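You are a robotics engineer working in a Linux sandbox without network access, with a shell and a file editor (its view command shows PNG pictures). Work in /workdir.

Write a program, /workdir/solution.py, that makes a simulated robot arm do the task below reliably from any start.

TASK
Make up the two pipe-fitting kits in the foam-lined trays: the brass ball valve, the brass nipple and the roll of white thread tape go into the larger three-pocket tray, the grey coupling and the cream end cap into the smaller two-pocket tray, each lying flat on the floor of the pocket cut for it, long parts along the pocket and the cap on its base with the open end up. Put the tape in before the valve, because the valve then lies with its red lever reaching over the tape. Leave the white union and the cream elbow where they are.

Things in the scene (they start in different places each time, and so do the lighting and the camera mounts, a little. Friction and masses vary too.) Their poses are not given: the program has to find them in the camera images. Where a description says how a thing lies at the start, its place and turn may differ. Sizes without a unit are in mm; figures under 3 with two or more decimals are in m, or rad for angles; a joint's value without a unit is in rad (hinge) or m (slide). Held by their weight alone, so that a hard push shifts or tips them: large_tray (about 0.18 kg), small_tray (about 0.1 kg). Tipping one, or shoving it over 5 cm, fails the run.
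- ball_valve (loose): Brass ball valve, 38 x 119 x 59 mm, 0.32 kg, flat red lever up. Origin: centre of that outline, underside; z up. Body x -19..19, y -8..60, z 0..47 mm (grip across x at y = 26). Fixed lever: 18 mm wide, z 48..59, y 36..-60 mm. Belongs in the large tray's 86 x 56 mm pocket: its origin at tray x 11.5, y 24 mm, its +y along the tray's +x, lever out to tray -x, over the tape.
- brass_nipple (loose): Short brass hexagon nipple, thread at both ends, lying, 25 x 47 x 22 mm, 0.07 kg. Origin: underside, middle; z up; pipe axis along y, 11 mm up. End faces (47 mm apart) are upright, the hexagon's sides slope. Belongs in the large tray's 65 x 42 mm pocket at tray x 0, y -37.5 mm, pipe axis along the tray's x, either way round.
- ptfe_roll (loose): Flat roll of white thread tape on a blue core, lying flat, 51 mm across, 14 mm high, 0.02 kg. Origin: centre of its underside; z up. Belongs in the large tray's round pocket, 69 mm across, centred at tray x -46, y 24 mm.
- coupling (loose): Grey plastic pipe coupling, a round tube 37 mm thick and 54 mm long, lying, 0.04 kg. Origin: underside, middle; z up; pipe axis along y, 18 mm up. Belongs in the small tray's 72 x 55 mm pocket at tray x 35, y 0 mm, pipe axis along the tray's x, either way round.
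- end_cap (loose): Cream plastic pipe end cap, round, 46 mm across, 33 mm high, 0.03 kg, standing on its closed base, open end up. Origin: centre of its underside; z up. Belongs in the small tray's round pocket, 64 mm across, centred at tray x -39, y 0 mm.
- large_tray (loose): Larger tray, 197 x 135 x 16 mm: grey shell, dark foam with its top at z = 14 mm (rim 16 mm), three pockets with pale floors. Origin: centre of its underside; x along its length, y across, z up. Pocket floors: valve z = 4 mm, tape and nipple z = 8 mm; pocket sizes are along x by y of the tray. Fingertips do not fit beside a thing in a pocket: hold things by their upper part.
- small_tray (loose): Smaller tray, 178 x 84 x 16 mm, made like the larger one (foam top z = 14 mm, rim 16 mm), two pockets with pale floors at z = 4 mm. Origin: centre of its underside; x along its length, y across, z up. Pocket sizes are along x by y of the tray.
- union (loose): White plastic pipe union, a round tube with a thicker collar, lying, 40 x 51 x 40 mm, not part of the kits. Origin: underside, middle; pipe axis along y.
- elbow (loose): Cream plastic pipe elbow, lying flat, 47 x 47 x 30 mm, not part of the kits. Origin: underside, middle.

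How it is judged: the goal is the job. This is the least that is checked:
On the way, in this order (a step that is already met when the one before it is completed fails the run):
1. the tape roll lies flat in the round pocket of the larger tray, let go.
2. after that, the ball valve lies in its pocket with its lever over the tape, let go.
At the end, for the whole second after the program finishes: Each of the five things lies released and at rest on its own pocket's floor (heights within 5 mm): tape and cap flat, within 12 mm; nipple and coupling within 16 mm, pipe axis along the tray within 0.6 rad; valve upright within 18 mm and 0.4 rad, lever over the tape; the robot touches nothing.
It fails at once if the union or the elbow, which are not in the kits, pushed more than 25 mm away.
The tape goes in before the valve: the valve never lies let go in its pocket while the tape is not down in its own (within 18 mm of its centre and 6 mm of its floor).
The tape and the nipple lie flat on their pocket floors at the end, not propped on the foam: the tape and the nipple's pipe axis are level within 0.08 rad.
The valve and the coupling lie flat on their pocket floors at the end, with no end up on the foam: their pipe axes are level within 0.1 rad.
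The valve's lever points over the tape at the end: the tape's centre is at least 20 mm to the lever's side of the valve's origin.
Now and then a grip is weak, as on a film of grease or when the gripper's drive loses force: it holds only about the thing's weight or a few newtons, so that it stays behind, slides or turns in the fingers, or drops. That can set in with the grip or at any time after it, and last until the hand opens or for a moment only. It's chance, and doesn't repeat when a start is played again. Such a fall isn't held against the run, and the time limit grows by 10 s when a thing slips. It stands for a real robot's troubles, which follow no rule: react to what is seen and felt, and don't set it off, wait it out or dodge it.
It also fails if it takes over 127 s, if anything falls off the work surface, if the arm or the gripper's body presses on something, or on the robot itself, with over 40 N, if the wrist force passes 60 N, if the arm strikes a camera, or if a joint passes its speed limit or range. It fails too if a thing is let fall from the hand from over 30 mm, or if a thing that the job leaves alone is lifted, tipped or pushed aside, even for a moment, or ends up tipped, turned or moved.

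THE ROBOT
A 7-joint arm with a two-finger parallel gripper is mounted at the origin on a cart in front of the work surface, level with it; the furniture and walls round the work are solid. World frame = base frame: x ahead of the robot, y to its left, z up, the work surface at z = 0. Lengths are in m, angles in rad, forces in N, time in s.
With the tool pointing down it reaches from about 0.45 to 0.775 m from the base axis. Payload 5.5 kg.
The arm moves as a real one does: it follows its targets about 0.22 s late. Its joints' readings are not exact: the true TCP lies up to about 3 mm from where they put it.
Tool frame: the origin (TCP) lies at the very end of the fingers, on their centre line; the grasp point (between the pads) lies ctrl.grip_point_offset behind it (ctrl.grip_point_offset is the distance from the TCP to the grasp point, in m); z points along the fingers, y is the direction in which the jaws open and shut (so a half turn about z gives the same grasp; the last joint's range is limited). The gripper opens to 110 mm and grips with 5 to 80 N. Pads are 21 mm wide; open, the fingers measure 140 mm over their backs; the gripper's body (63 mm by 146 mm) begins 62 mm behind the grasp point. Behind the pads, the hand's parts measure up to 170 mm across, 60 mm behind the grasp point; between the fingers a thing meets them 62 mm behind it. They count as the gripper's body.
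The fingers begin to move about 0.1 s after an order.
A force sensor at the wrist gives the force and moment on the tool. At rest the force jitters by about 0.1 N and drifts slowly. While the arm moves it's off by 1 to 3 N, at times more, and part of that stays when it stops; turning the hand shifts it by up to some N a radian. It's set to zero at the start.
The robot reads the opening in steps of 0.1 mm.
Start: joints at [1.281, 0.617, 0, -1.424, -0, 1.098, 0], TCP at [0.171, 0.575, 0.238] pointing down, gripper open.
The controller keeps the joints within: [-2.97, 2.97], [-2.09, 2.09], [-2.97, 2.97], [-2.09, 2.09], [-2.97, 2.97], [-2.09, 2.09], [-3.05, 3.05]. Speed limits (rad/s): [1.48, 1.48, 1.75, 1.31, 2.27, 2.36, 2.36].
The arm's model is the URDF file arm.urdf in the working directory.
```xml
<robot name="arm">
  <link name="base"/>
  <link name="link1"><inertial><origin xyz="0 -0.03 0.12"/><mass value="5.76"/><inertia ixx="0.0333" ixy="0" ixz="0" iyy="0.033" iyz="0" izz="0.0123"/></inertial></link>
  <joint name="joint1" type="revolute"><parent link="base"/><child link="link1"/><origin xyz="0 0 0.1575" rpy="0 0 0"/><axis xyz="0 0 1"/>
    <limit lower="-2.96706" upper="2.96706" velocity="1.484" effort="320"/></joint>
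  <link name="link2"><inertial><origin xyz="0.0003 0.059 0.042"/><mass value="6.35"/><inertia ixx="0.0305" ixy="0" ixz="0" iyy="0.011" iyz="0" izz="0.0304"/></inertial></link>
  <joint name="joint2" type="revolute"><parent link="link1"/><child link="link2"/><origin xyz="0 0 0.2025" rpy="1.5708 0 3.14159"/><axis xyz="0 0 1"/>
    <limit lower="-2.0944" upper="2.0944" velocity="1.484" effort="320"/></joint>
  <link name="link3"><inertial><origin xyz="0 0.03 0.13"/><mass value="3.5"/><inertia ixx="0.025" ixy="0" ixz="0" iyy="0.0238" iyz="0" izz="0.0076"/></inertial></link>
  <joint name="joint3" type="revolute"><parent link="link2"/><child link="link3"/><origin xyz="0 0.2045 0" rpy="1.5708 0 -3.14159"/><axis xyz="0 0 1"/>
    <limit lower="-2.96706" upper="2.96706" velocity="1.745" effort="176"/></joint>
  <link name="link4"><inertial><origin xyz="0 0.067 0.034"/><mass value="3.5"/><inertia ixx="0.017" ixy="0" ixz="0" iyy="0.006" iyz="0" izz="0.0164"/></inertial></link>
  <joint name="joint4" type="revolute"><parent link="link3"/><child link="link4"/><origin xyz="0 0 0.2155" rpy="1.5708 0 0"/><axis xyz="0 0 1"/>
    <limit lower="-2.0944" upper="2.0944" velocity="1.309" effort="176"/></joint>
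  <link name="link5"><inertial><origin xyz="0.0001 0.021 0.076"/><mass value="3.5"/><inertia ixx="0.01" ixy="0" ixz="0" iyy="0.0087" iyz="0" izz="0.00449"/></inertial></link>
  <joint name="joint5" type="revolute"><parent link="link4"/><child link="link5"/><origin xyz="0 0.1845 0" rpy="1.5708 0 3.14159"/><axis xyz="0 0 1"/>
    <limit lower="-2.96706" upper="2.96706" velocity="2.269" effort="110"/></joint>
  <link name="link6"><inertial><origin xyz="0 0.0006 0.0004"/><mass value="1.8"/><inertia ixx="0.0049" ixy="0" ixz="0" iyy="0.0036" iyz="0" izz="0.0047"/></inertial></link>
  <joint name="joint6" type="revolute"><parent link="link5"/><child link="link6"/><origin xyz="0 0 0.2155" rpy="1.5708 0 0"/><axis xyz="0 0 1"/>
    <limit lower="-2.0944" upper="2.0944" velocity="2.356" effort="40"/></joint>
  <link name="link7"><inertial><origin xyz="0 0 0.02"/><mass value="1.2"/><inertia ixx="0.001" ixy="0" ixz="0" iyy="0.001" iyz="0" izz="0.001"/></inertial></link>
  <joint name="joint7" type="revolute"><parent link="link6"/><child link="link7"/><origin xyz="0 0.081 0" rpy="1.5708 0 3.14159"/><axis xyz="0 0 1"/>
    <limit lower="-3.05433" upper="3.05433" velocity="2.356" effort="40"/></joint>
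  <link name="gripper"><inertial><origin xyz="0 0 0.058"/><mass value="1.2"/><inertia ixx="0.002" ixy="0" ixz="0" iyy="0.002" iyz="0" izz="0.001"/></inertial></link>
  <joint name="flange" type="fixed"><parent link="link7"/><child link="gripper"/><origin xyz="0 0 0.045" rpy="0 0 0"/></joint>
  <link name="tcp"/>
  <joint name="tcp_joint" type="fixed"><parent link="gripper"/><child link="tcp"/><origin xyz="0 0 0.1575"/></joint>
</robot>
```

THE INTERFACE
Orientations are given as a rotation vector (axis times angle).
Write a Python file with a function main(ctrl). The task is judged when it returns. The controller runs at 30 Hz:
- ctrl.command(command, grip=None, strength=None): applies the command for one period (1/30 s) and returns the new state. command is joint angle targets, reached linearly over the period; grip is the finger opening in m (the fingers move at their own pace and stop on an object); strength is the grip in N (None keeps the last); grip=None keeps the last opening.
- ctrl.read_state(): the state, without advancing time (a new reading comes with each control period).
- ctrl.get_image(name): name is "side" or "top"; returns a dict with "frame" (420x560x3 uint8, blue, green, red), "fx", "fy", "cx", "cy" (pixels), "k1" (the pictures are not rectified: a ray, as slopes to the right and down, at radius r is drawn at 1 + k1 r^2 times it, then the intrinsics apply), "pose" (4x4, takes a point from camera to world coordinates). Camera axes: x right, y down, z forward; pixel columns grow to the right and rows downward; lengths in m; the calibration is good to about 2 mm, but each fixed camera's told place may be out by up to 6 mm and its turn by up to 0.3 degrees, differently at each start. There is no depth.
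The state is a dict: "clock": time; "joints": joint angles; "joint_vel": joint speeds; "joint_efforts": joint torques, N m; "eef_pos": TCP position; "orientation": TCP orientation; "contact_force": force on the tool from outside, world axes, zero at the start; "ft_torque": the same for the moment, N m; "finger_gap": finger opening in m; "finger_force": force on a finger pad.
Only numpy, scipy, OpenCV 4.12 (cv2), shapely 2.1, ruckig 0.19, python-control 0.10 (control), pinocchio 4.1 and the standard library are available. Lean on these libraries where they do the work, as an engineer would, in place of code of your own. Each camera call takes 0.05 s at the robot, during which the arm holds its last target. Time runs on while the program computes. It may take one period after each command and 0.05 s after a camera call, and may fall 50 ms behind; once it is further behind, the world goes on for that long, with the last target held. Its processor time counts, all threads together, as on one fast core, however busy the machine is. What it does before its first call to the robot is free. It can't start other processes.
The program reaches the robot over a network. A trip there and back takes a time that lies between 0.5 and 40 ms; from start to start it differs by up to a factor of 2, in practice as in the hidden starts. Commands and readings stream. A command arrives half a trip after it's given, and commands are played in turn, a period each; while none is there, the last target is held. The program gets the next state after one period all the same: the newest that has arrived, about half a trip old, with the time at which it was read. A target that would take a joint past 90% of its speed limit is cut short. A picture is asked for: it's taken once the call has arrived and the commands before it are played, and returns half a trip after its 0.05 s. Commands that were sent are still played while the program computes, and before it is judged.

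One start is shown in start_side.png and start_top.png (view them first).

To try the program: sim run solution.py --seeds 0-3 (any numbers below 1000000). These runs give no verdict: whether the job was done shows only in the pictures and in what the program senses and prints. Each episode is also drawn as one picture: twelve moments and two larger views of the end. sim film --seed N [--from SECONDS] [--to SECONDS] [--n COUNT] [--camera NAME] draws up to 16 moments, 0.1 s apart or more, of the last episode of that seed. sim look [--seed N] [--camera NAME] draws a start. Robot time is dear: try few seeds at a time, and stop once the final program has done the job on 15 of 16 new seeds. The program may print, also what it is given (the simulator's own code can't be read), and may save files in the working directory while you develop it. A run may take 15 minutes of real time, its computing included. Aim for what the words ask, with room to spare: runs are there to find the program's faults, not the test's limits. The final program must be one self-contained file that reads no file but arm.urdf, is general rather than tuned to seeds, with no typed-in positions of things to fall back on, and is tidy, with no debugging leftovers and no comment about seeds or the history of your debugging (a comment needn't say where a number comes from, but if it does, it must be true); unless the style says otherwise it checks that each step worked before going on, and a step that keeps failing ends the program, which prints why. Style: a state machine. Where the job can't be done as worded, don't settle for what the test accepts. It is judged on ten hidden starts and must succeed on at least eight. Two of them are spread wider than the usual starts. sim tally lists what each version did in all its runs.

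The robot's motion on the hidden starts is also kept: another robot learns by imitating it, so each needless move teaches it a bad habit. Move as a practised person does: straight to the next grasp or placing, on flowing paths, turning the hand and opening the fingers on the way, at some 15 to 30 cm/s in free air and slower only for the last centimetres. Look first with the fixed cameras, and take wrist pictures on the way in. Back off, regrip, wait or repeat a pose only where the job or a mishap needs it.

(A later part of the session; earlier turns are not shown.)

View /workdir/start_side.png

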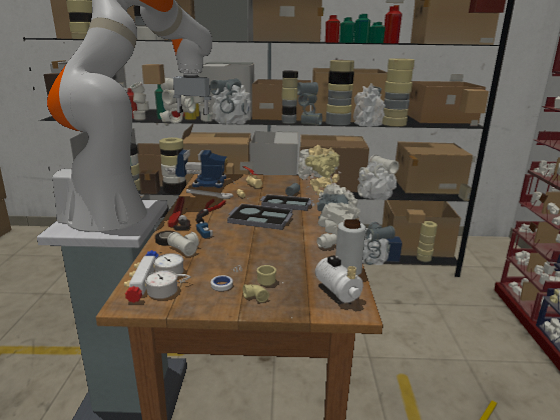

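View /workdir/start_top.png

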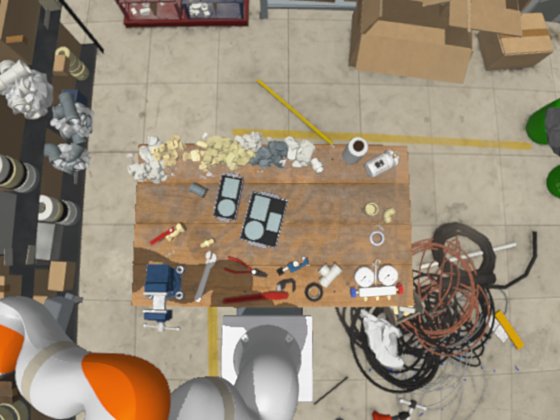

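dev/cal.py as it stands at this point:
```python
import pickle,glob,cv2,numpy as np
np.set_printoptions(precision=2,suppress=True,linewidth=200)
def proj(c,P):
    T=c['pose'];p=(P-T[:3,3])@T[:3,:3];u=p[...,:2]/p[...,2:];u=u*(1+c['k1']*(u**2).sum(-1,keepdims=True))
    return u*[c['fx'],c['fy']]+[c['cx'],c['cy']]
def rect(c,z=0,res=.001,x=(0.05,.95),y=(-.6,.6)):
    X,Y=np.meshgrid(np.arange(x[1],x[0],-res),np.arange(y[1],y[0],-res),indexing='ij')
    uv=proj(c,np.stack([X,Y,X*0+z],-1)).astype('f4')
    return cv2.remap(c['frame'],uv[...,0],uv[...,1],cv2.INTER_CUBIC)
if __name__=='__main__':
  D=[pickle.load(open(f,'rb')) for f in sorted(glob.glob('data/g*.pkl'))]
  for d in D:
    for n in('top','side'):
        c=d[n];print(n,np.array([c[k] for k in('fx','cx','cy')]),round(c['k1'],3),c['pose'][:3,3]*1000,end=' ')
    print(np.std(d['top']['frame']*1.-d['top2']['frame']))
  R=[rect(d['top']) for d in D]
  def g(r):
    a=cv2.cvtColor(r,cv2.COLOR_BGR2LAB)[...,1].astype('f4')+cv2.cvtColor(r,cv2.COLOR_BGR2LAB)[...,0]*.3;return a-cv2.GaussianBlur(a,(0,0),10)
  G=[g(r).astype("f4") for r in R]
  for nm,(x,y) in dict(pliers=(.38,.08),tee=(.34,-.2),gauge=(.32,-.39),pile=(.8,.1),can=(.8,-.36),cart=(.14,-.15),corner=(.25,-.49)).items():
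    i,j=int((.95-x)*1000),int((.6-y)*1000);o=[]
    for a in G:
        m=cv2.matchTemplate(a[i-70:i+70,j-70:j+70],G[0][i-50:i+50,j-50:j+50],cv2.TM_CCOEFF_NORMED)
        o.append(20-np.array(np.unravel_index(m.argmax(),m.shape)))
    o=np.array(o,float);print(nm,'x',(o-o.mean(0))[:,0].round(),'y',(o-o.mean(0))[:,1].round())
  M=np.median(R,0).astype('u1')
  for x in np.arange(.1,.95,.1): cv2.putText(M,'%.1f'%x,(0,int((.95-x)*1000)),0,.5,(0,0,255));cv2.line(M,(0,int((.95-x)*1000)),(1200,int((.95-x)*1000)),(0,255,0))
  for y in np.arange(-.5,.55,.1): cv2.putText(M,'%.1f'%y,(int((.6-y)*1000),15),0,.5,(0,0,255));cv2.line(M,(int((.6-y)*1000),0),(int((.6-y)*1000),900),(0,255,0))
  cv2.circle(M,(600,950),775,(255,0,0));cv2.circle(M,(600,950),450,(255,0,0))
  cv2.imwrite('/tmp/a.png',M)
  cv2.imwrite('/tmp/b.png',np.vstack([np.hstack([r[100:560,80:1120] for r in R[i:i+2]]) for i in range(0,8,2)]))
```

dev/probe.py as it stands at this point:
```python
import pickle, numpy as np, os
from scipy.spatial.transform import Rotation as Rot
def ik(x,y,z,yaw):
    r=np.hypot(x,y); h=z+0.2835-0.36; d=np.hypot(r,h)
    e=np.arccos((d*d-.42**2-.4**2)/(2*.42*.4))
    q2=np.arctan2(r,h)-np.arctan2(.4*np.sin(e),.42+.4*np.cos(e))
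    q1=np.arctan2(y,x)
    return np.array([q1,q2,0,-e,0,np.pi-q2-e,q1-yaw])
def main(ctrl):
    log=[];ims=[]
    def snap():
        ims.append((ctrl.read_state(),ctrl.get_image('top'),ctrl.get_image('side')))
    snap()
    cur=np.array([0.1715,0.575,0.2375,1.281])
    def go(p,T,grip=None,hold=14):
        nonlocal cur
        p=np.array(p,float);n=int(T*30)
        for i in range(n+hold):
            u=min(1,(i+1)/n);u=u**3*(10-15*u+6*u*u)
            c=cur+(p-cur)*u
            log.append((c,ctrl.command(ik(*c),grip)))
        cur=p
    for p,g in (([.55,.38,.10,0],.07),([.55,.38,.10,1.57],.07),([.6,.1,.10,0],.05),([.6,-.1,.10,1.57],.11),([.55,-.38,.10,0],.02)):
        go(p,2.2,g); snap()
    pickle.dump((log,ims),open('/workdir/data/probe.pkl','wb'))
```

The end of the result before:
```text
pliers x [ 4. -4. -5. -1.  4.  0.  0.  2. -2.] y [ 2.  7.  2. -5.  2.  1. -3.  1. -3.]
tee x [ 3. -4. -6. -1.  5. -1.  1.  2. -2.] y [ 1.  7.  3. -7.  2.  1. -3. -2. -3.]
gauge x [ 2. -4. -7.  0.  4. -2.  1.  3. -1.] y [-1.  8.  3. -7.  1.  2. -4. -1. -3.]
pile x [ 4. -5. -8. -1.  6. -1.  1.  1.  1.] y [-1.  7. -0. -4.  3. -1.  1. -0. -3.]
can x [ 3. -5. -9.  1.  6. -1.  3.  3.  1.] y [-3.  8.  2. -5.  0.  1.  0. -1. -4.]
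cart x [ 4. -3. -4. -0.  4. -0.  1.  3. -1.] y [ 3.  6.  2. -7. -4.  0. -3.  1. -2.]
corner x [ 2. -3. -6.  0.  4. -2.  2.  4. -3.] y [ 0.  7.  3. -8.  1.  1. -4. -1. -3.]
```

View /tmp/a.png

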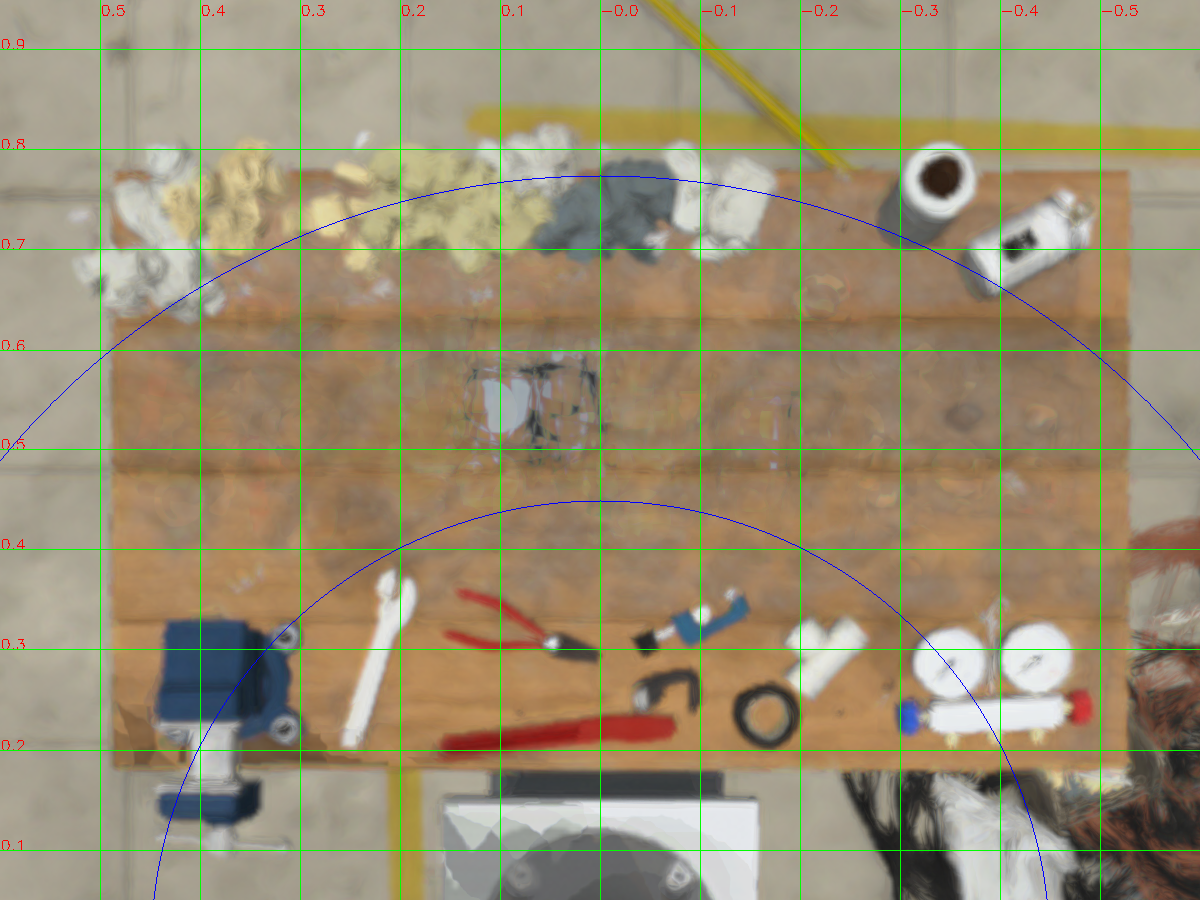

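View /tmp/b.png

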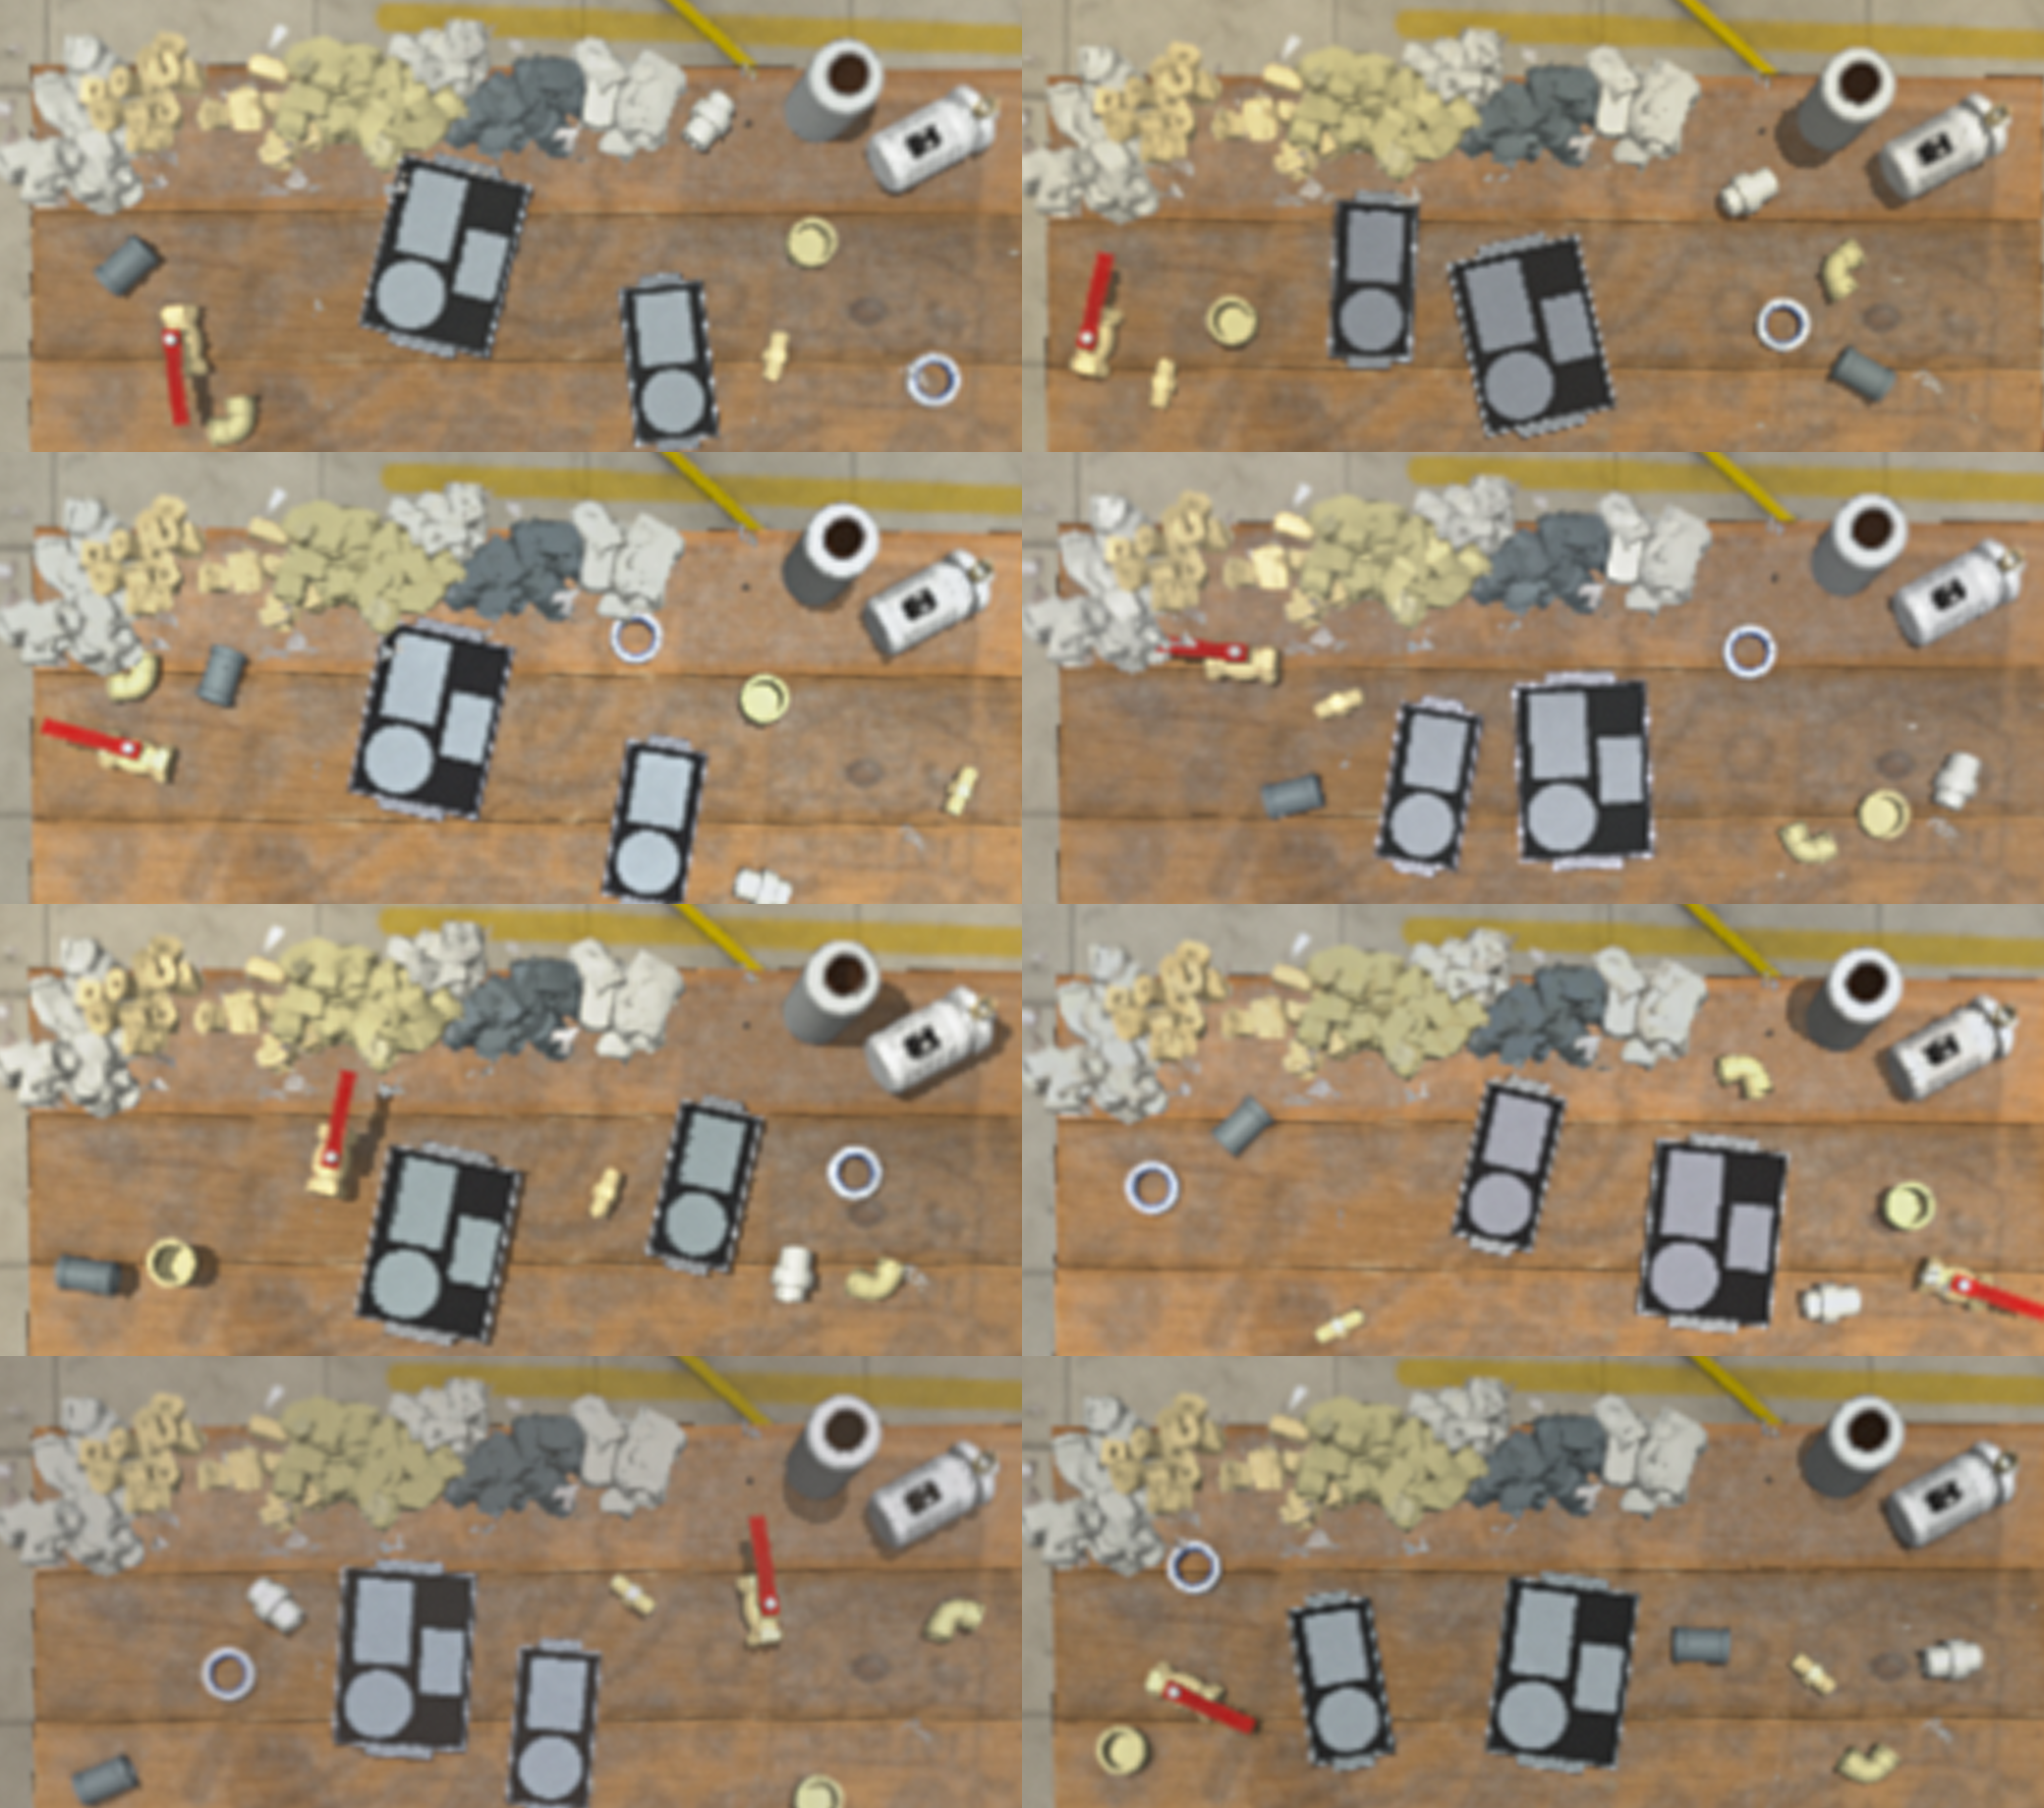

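```bash
cd /workdir; (for s in $(seq 24 99); do f=$(sim look --seed $s --camera top | sed 's/picture: //'); cp $f looks/top_$s.png; done) >/dev/null 2>&1 &
cd /workdir; cat > dev/col.py <<'E'
import sys; sys.path.insert(0,'dev')
from cal import *
D=[pickle.load(open(f,'rb')) for f in sorted(glob.glob('data/g*.pkl'))]
out=[]
for k in (0,2,4,7):
    r=rect(D[k]['top'],0.01,.002,(.35,.8),(-.53,.5)).astype('f4')+1
    w=np.median(r[70:200].reshape(-1,3),0);print(w)
    L=np.log(r/w)
    a=L[...,2]-L[...,1]; b=L[...,1]-L[...,0]
    out.append(np.hstack([r]+[np.dstack([np.clip(128+v*s,0,255)]*3) for v,s in((a,250),(b,250),(L[...,1],120))]))
p=pickle.load(open('data/probe.pkl','rb'))[1]
for k in (1,5):
    r=rect(p[k][1],0.01,.002,(.35,.8),(-.53,.5)).astype('f4')+1
    L=np.log(r/w);a=L[...,2]-L[...,1]; b=L[...,1]-L[...,0]
    out.append(np.hstack([r]+[np.dstack([np.clip(128+v*s,0,255)]*3) for v,s in((a,250),(b,250),(L[...,1],120))]))
cv2.imwrite('/tmp/a.png',np.vstack(out))
im=[]
for s in (7,9,0,6,2):
    im.append(cv2.resize(cv2.imread('looks/side_%d.png'%s)[160:310,190:340],None,fx=6,fy=6,interpolation=cv2.INTER_LANCZOS4))
cv2.imwrite('/tmp/b.png',np.vstack([np.hstack(im[:2]),np.hstack(im[3:5])]))
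E
python3 dev/col.py
```

View /tmp/a.png

View /tmp/b.png

```text
[ 95. 124. 151.]
[105. 138. 169.]
[ 95. 126. 155.]
[ 88. 115. 141.]
[ WARN:0@0.909] global loadsave.cpp:1063 imwrite_ Unsupported depth image for selected encoder is fallbacked to CV_8U.
```

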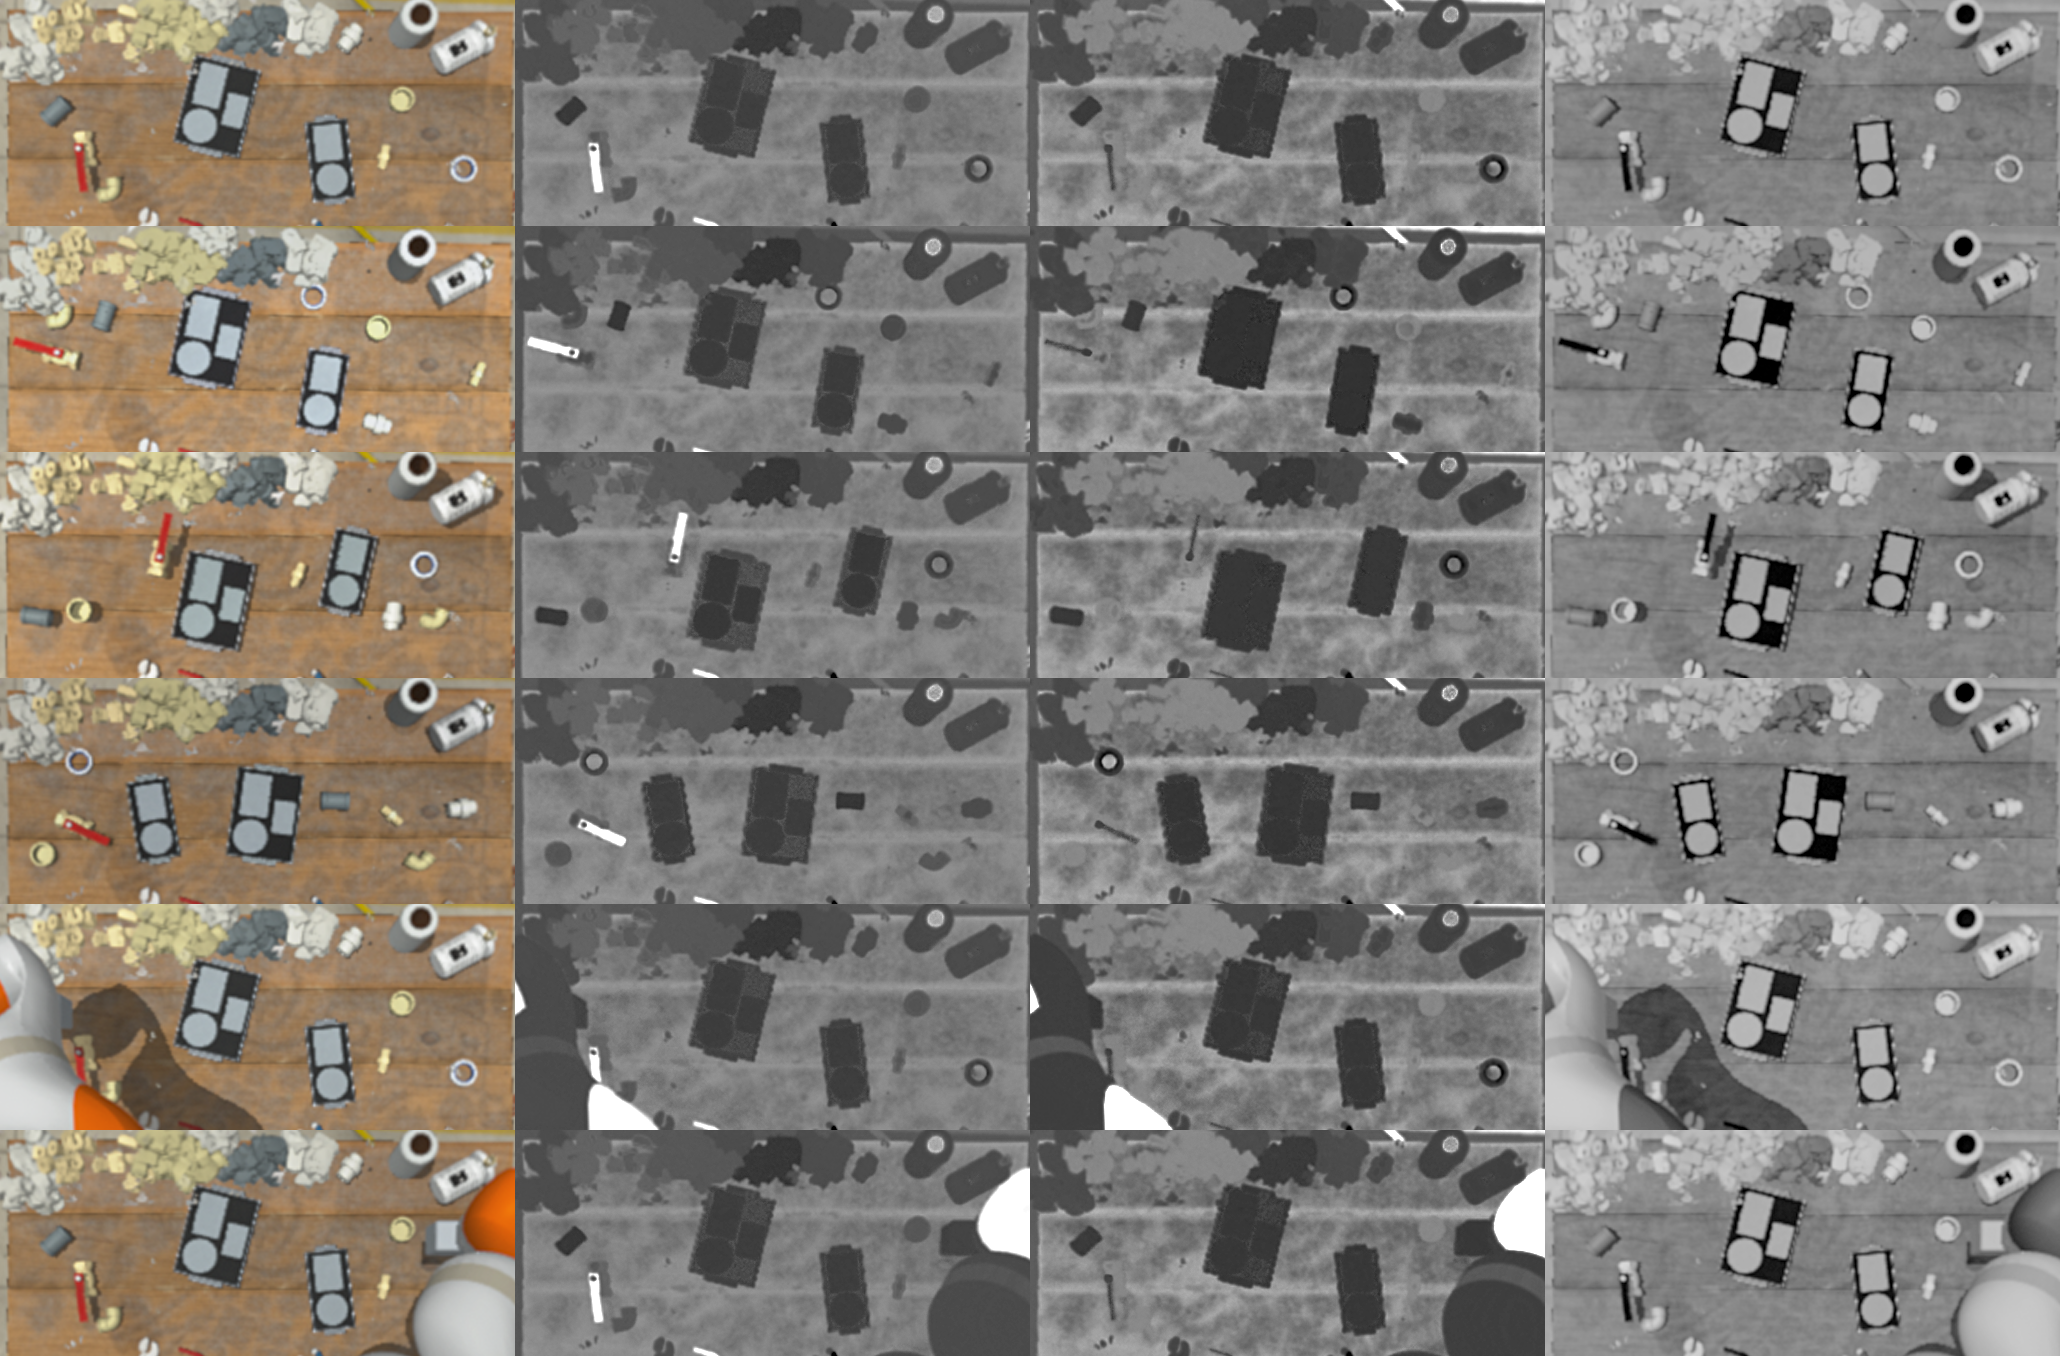

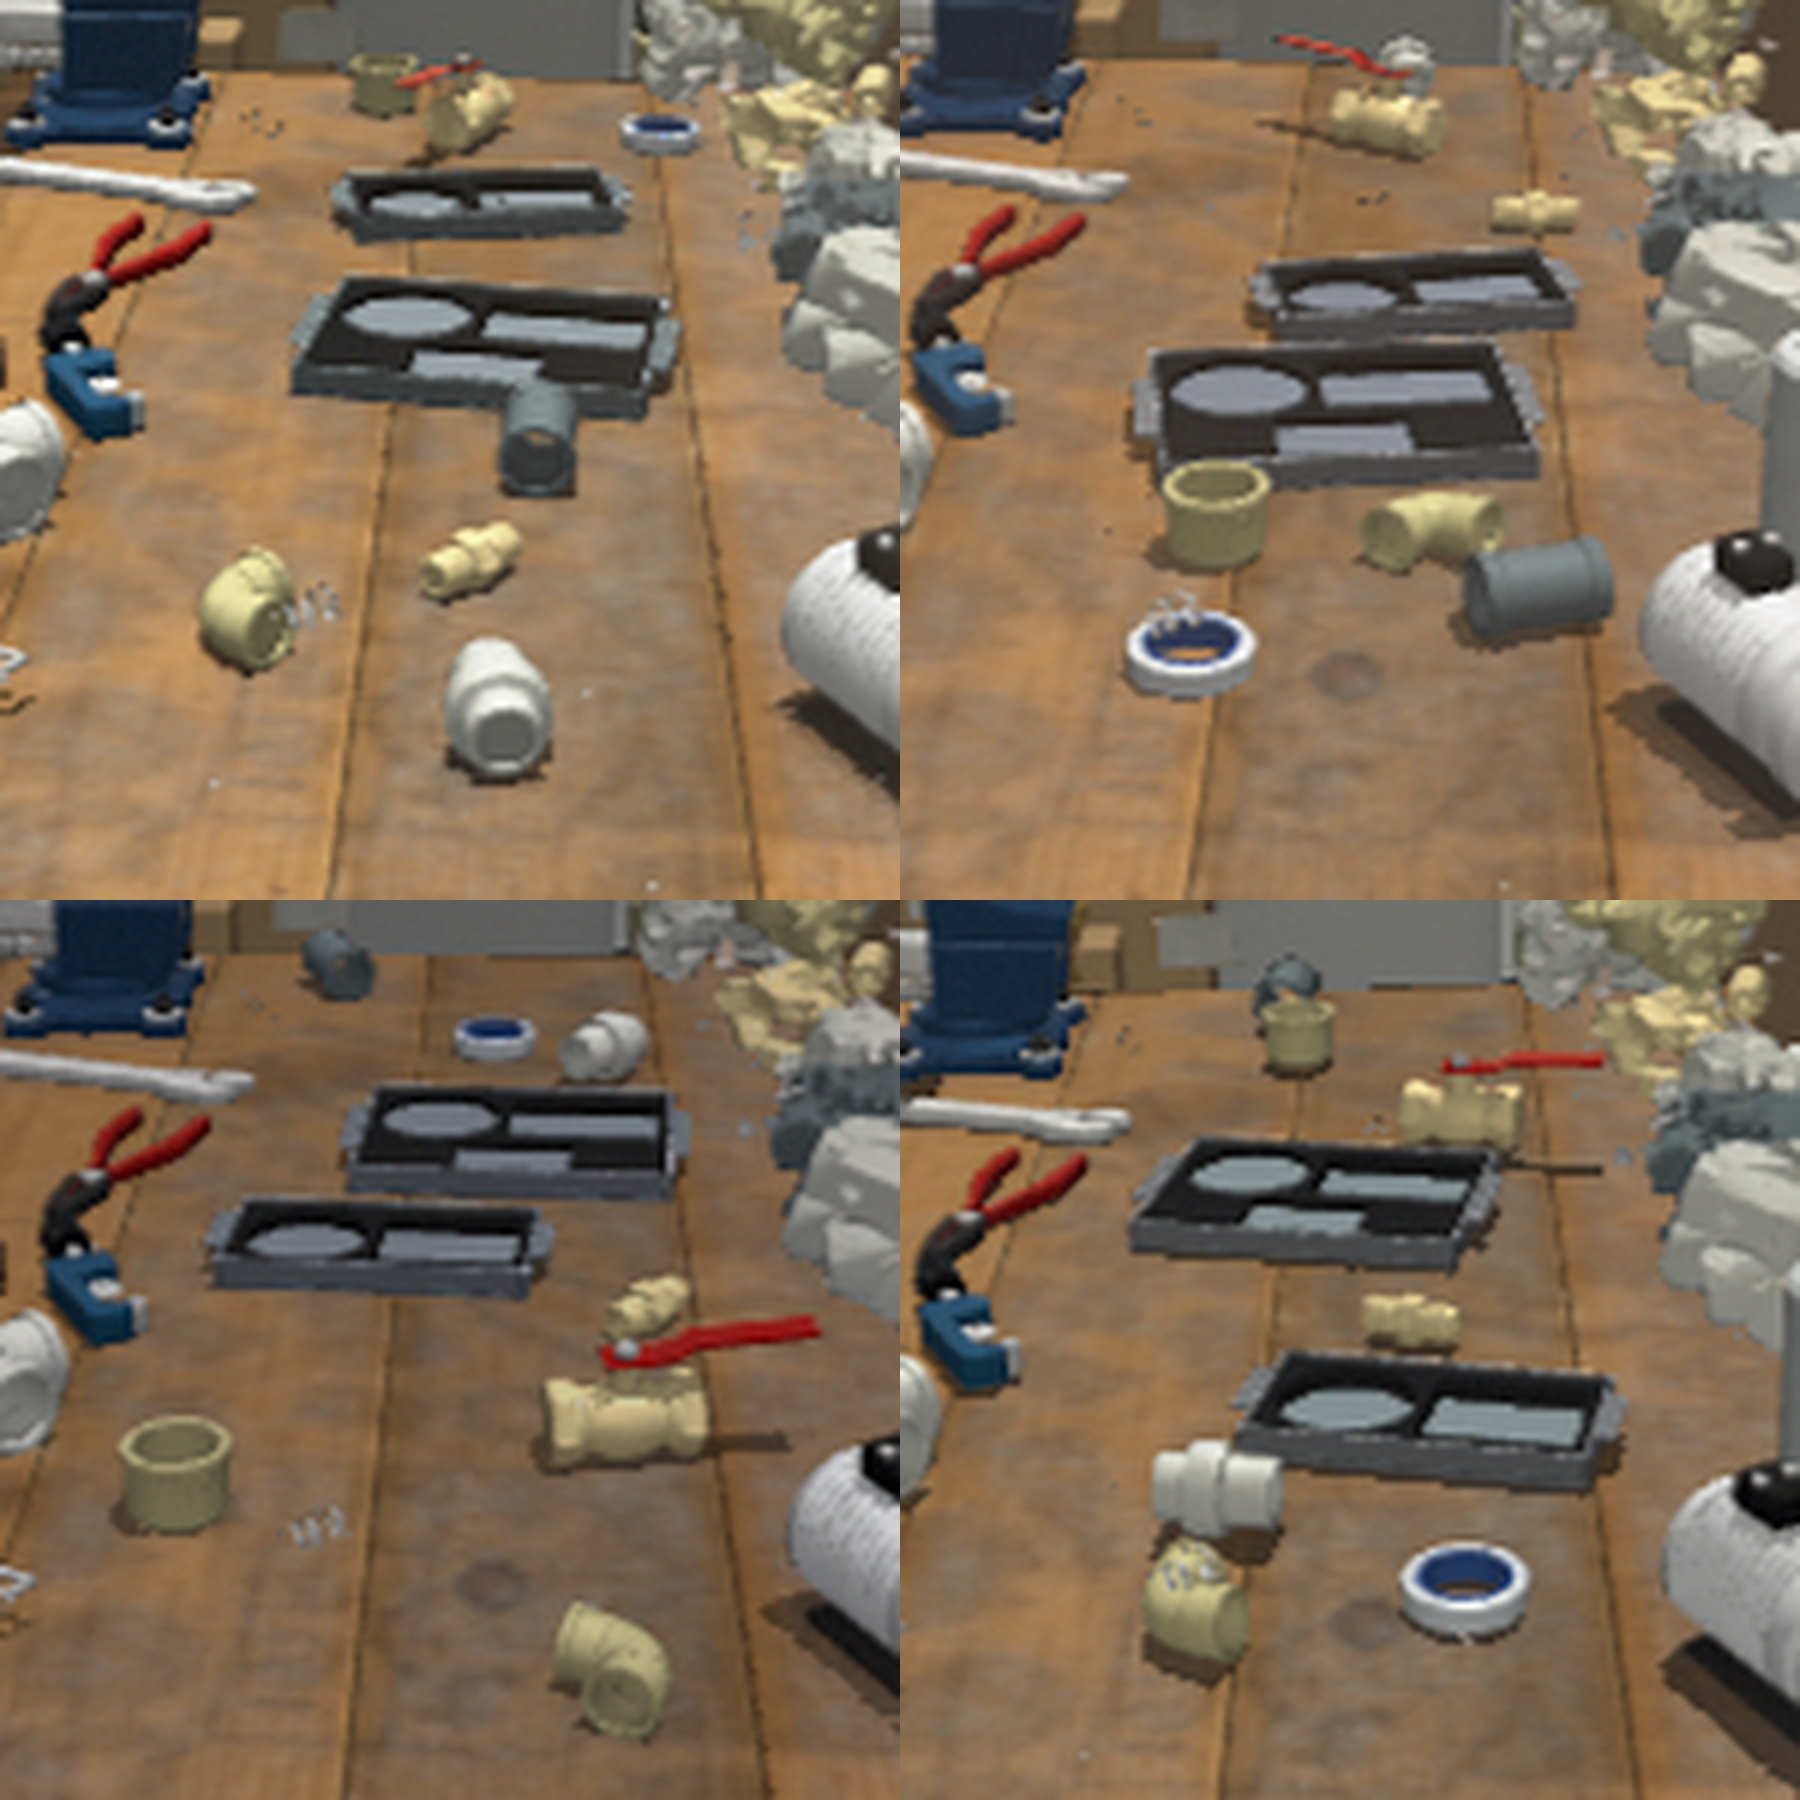

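```bash
cd /workdir; cat > dev/bench.py <<'E'
import sys; sys.path.insert(0,'dev')
from cal import *
from scipy.ndimage import map_coordinates
D=[pickle.load(open(f,'rb')) for f in sorted(glob.glob('data/g*.pkl'))]
def edge(c,p0,p1,n,z=0,sign=1,ch=None):
    f=c['frame'].astype('f4')+1; a=np.log(f[...,2]/f[...,0]) if ch is None else f[...,1]/200
    P=np.linspace(p0,p1,60)[:,None]+np.arange(-.025,.0251,.0005)[None,:,None]*np.array(n)
    uv=proj(c,np.concatenate([P,P[...,:1]*0+z],-1))
    v=map_coordinates(a,[uv[...,1],uv[...,0]],order=1)
    v=np.median(v,0) if ch is None else v.mean(0)
    from scipy.ndimage import gaussian_filter1d as gf
    g=np.abs(gf(v,4,order=1)); return (g.argmax()-50)*.5
R=[]
for d in D:
    c=d['top']
    R.append([edge(c,(.18,.15),(.18,.3),(1,0)),edge(c,(.18,-.1),(.18,.1),(1,0)),edge(c,(.18,-.24),(.18,-.13),(1,0)),edge(c,(.78,-.18),(.78,-.28),(1,0)),edge(c,(.78,-.48),(.78,-.52),(1,0)),
      edge(c,(.2,.487),(.4,.487),(0,1)),edge(c,(.4,.487),(.6,.487),(0,1)),edge(c,(.45,-.53),(.6,-.53),(0,1)),edge(c,(.6,-.53),(.76,-.53),(0,1)),
      edge(c,(.09,.156),(.14,.156),(0,1),ch=1),edge(c,(.09,-.156),(.14,-.156),(0,1),ch=1),edge(c,(.15,.1),(.15,-.1),(1,0),ch=1)])
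R=np.array(R);print(R);print(R.mean(0),R.std(0))
r=np.vstack([np.hstack([rect(d['top'],0,.001,(0,.25),(-.25,.25)) for d in D[i:i+3]]) for i in (0,3,6)]);cv2.imwrite('/tmp/a.png',r)
pts=dict(cap=(.6,-.305),nip=(.485,-.27),coup=(.578,.39),union=(.73,-.2),elb=(.415,.275),valve=(.52,.335),floor=(.55,.1),foam=(.64,.02),wood=(.45,0),wood2=(.55,-.42),gauge=(.3,-.335),ground=(.9,.3))
r=rect(D[0]['top'],0,.001).astype('f4')
for k,(x,y) in pts.items():
    p=r[int((.95-x)*1000)-3:int((.95-x)*1000)+4,int((.6-y)*1000)-3:int((.6-y)*1000)+4].mean((0,1));print(k,p,np.log([p[2]/p[1],p[1]/p[0]]))
for d in D:
  r=rect(d['top'],0,.001).astype('f4');o=[]
  for x,y,w in((.9,.3,30),(.75,-.13,10),(.73,.02,10),(.75,.18,10),(.4,0,40)):
    p=np.median(r[int((.95-x)*1000)-w:int((.95-x)*1000)+w,int((.6-y)*1000)-w:int((.6-y)*1000)+w],(0,1));o+=[*np.log([p[2]/p[1],p[1]/p[0]]),p[1]/100]
  print(np.array(o))
E
python3 dev/bench.py; ls looks | wc -l
```

View /tmp/a.png

```text
[[  8.    3.    4.    2.5  -0.5   1.5   2.    2.5   2.    1.5  -0.5   3.5]
 [ -2.   -5.   -1.5  19.   -7.    8.    7.   12.   11.    7.5   4.5  -3. ]
 [ -1.5  -6.   -4.   17.5 -10.5   1.5   1.    6.5   4.5   4.    0.5  -3.5]
 [  3.5  -1.5   1.5   0.   20.   -4.5  -4.   -3.5  -3.5  -0.5  -9.5  -0.5]
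 [  7.5   2.5   6.5   4.5  18.    3.5   4.    3.5   3.5   6.5  -2.    4. ]
 [  2.   -2.5   0.5  -3.5  -5.5  -0.5  -1.    4.    3.  -20.   -2.5   1. ]
 [  1.   -1.    2.5   0.5  17.   -2.   -1.   -1.   -1.   -0.5  -6.5   1. ]
 [  4.5   0.5   5.    1.5   2.    0.    0.5   3.5   2.5   1.   -3.    2.5]
 [  2.5  -3.5   0.   -1.5  -3.   -1.   -0.5   0.   -1.    0.   -5.5   0. ]]
[ 2.83 -1.5   1.61  4.5   3.39  0.72  0.89  3.06  2.33 -0.06 -2.72  0.56] [ 3.3   2.94  3.11  7.66 11.12  3.36  3.01  4.25  3.92  7.59  3.89  2.48]
cap [161.18 215.8  221.16] [0.02 0.29]
nip [184.63 235.96 244.22] [0.03 0.25]
coup [135.78 134.31 122.88] [-0.09 -0.01]
union [212.41 220.71 220.24] [-0.    0.04]
elb [152.71 207.29 214.33] [0.03 0.31]
valve [152.   206.41 222.41] [0.07 0.31]
floor [184.61 180.63 169.43] [-0.06 -0.02]
foam [49.98 51.02 50.31] [-0.01  0.02]
wood [ 90.02 119.9  148.63] [0.21 0.29]
wood2 [ 92.61 119.29 144.  ] [0.19 0.25]
gauge [239.98 241.94 240.86] [-0.    0.01]
ground [149.57 169.61 176.82] [0.04 0.13]
[ 0.04  0.13  1.67 -0.    0.06  2.06 -0.09 -0.02  1.09  0.04  0.3   1.55  0.19  0.25  1.26]
[ 0.06  0.17  1.66  0.02  0.1   2.09 -0.08  0.03  1.1   0.06  0.34  1.49  0.19  0.27  1.21]
[ 0.03  0.11  1.67 -0.01  0.04  2.07 -0.1  -0.02  1.21  0.04  0.3   1.58  0.19  0.27  1.41]
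[ 0.05  0.11  1.64  0.    0.04  2.01 -0.08 -0.04  1.12  0.04  0.29  1.53  0.2   0.23  1.24]
[ 0.05  0.14  1.73  0.    0.06  2.16 -0.08 -0.    1.02  0.04  0.32  1.55  0.2   0.28  1.28]
[ 0.03  0.09  1.63 -0.01  0.04  1.99 -0.08 -0.01  1.13  0.05  0.31  1.43  0.22  0.28  1.35]
[ 0.05  0.11  1.45  0.01  0.04  1.78 -0.06 -0.01  1.05  0.04  0.27  1.32  0.18  0.21  1.21]
[ 0.05  0.11  1.5   0.    0.05  1.86 -0.09 -0.02  0.96  0.04  0.3   1.3   0.19  0.25  1.17]
[ 0.02  0.08  1.71 -0.02  0.05  2.09 -0.08 -0.01  1.17  0.04  0.32  1.53  0.23  0.31  1.38]
54
```

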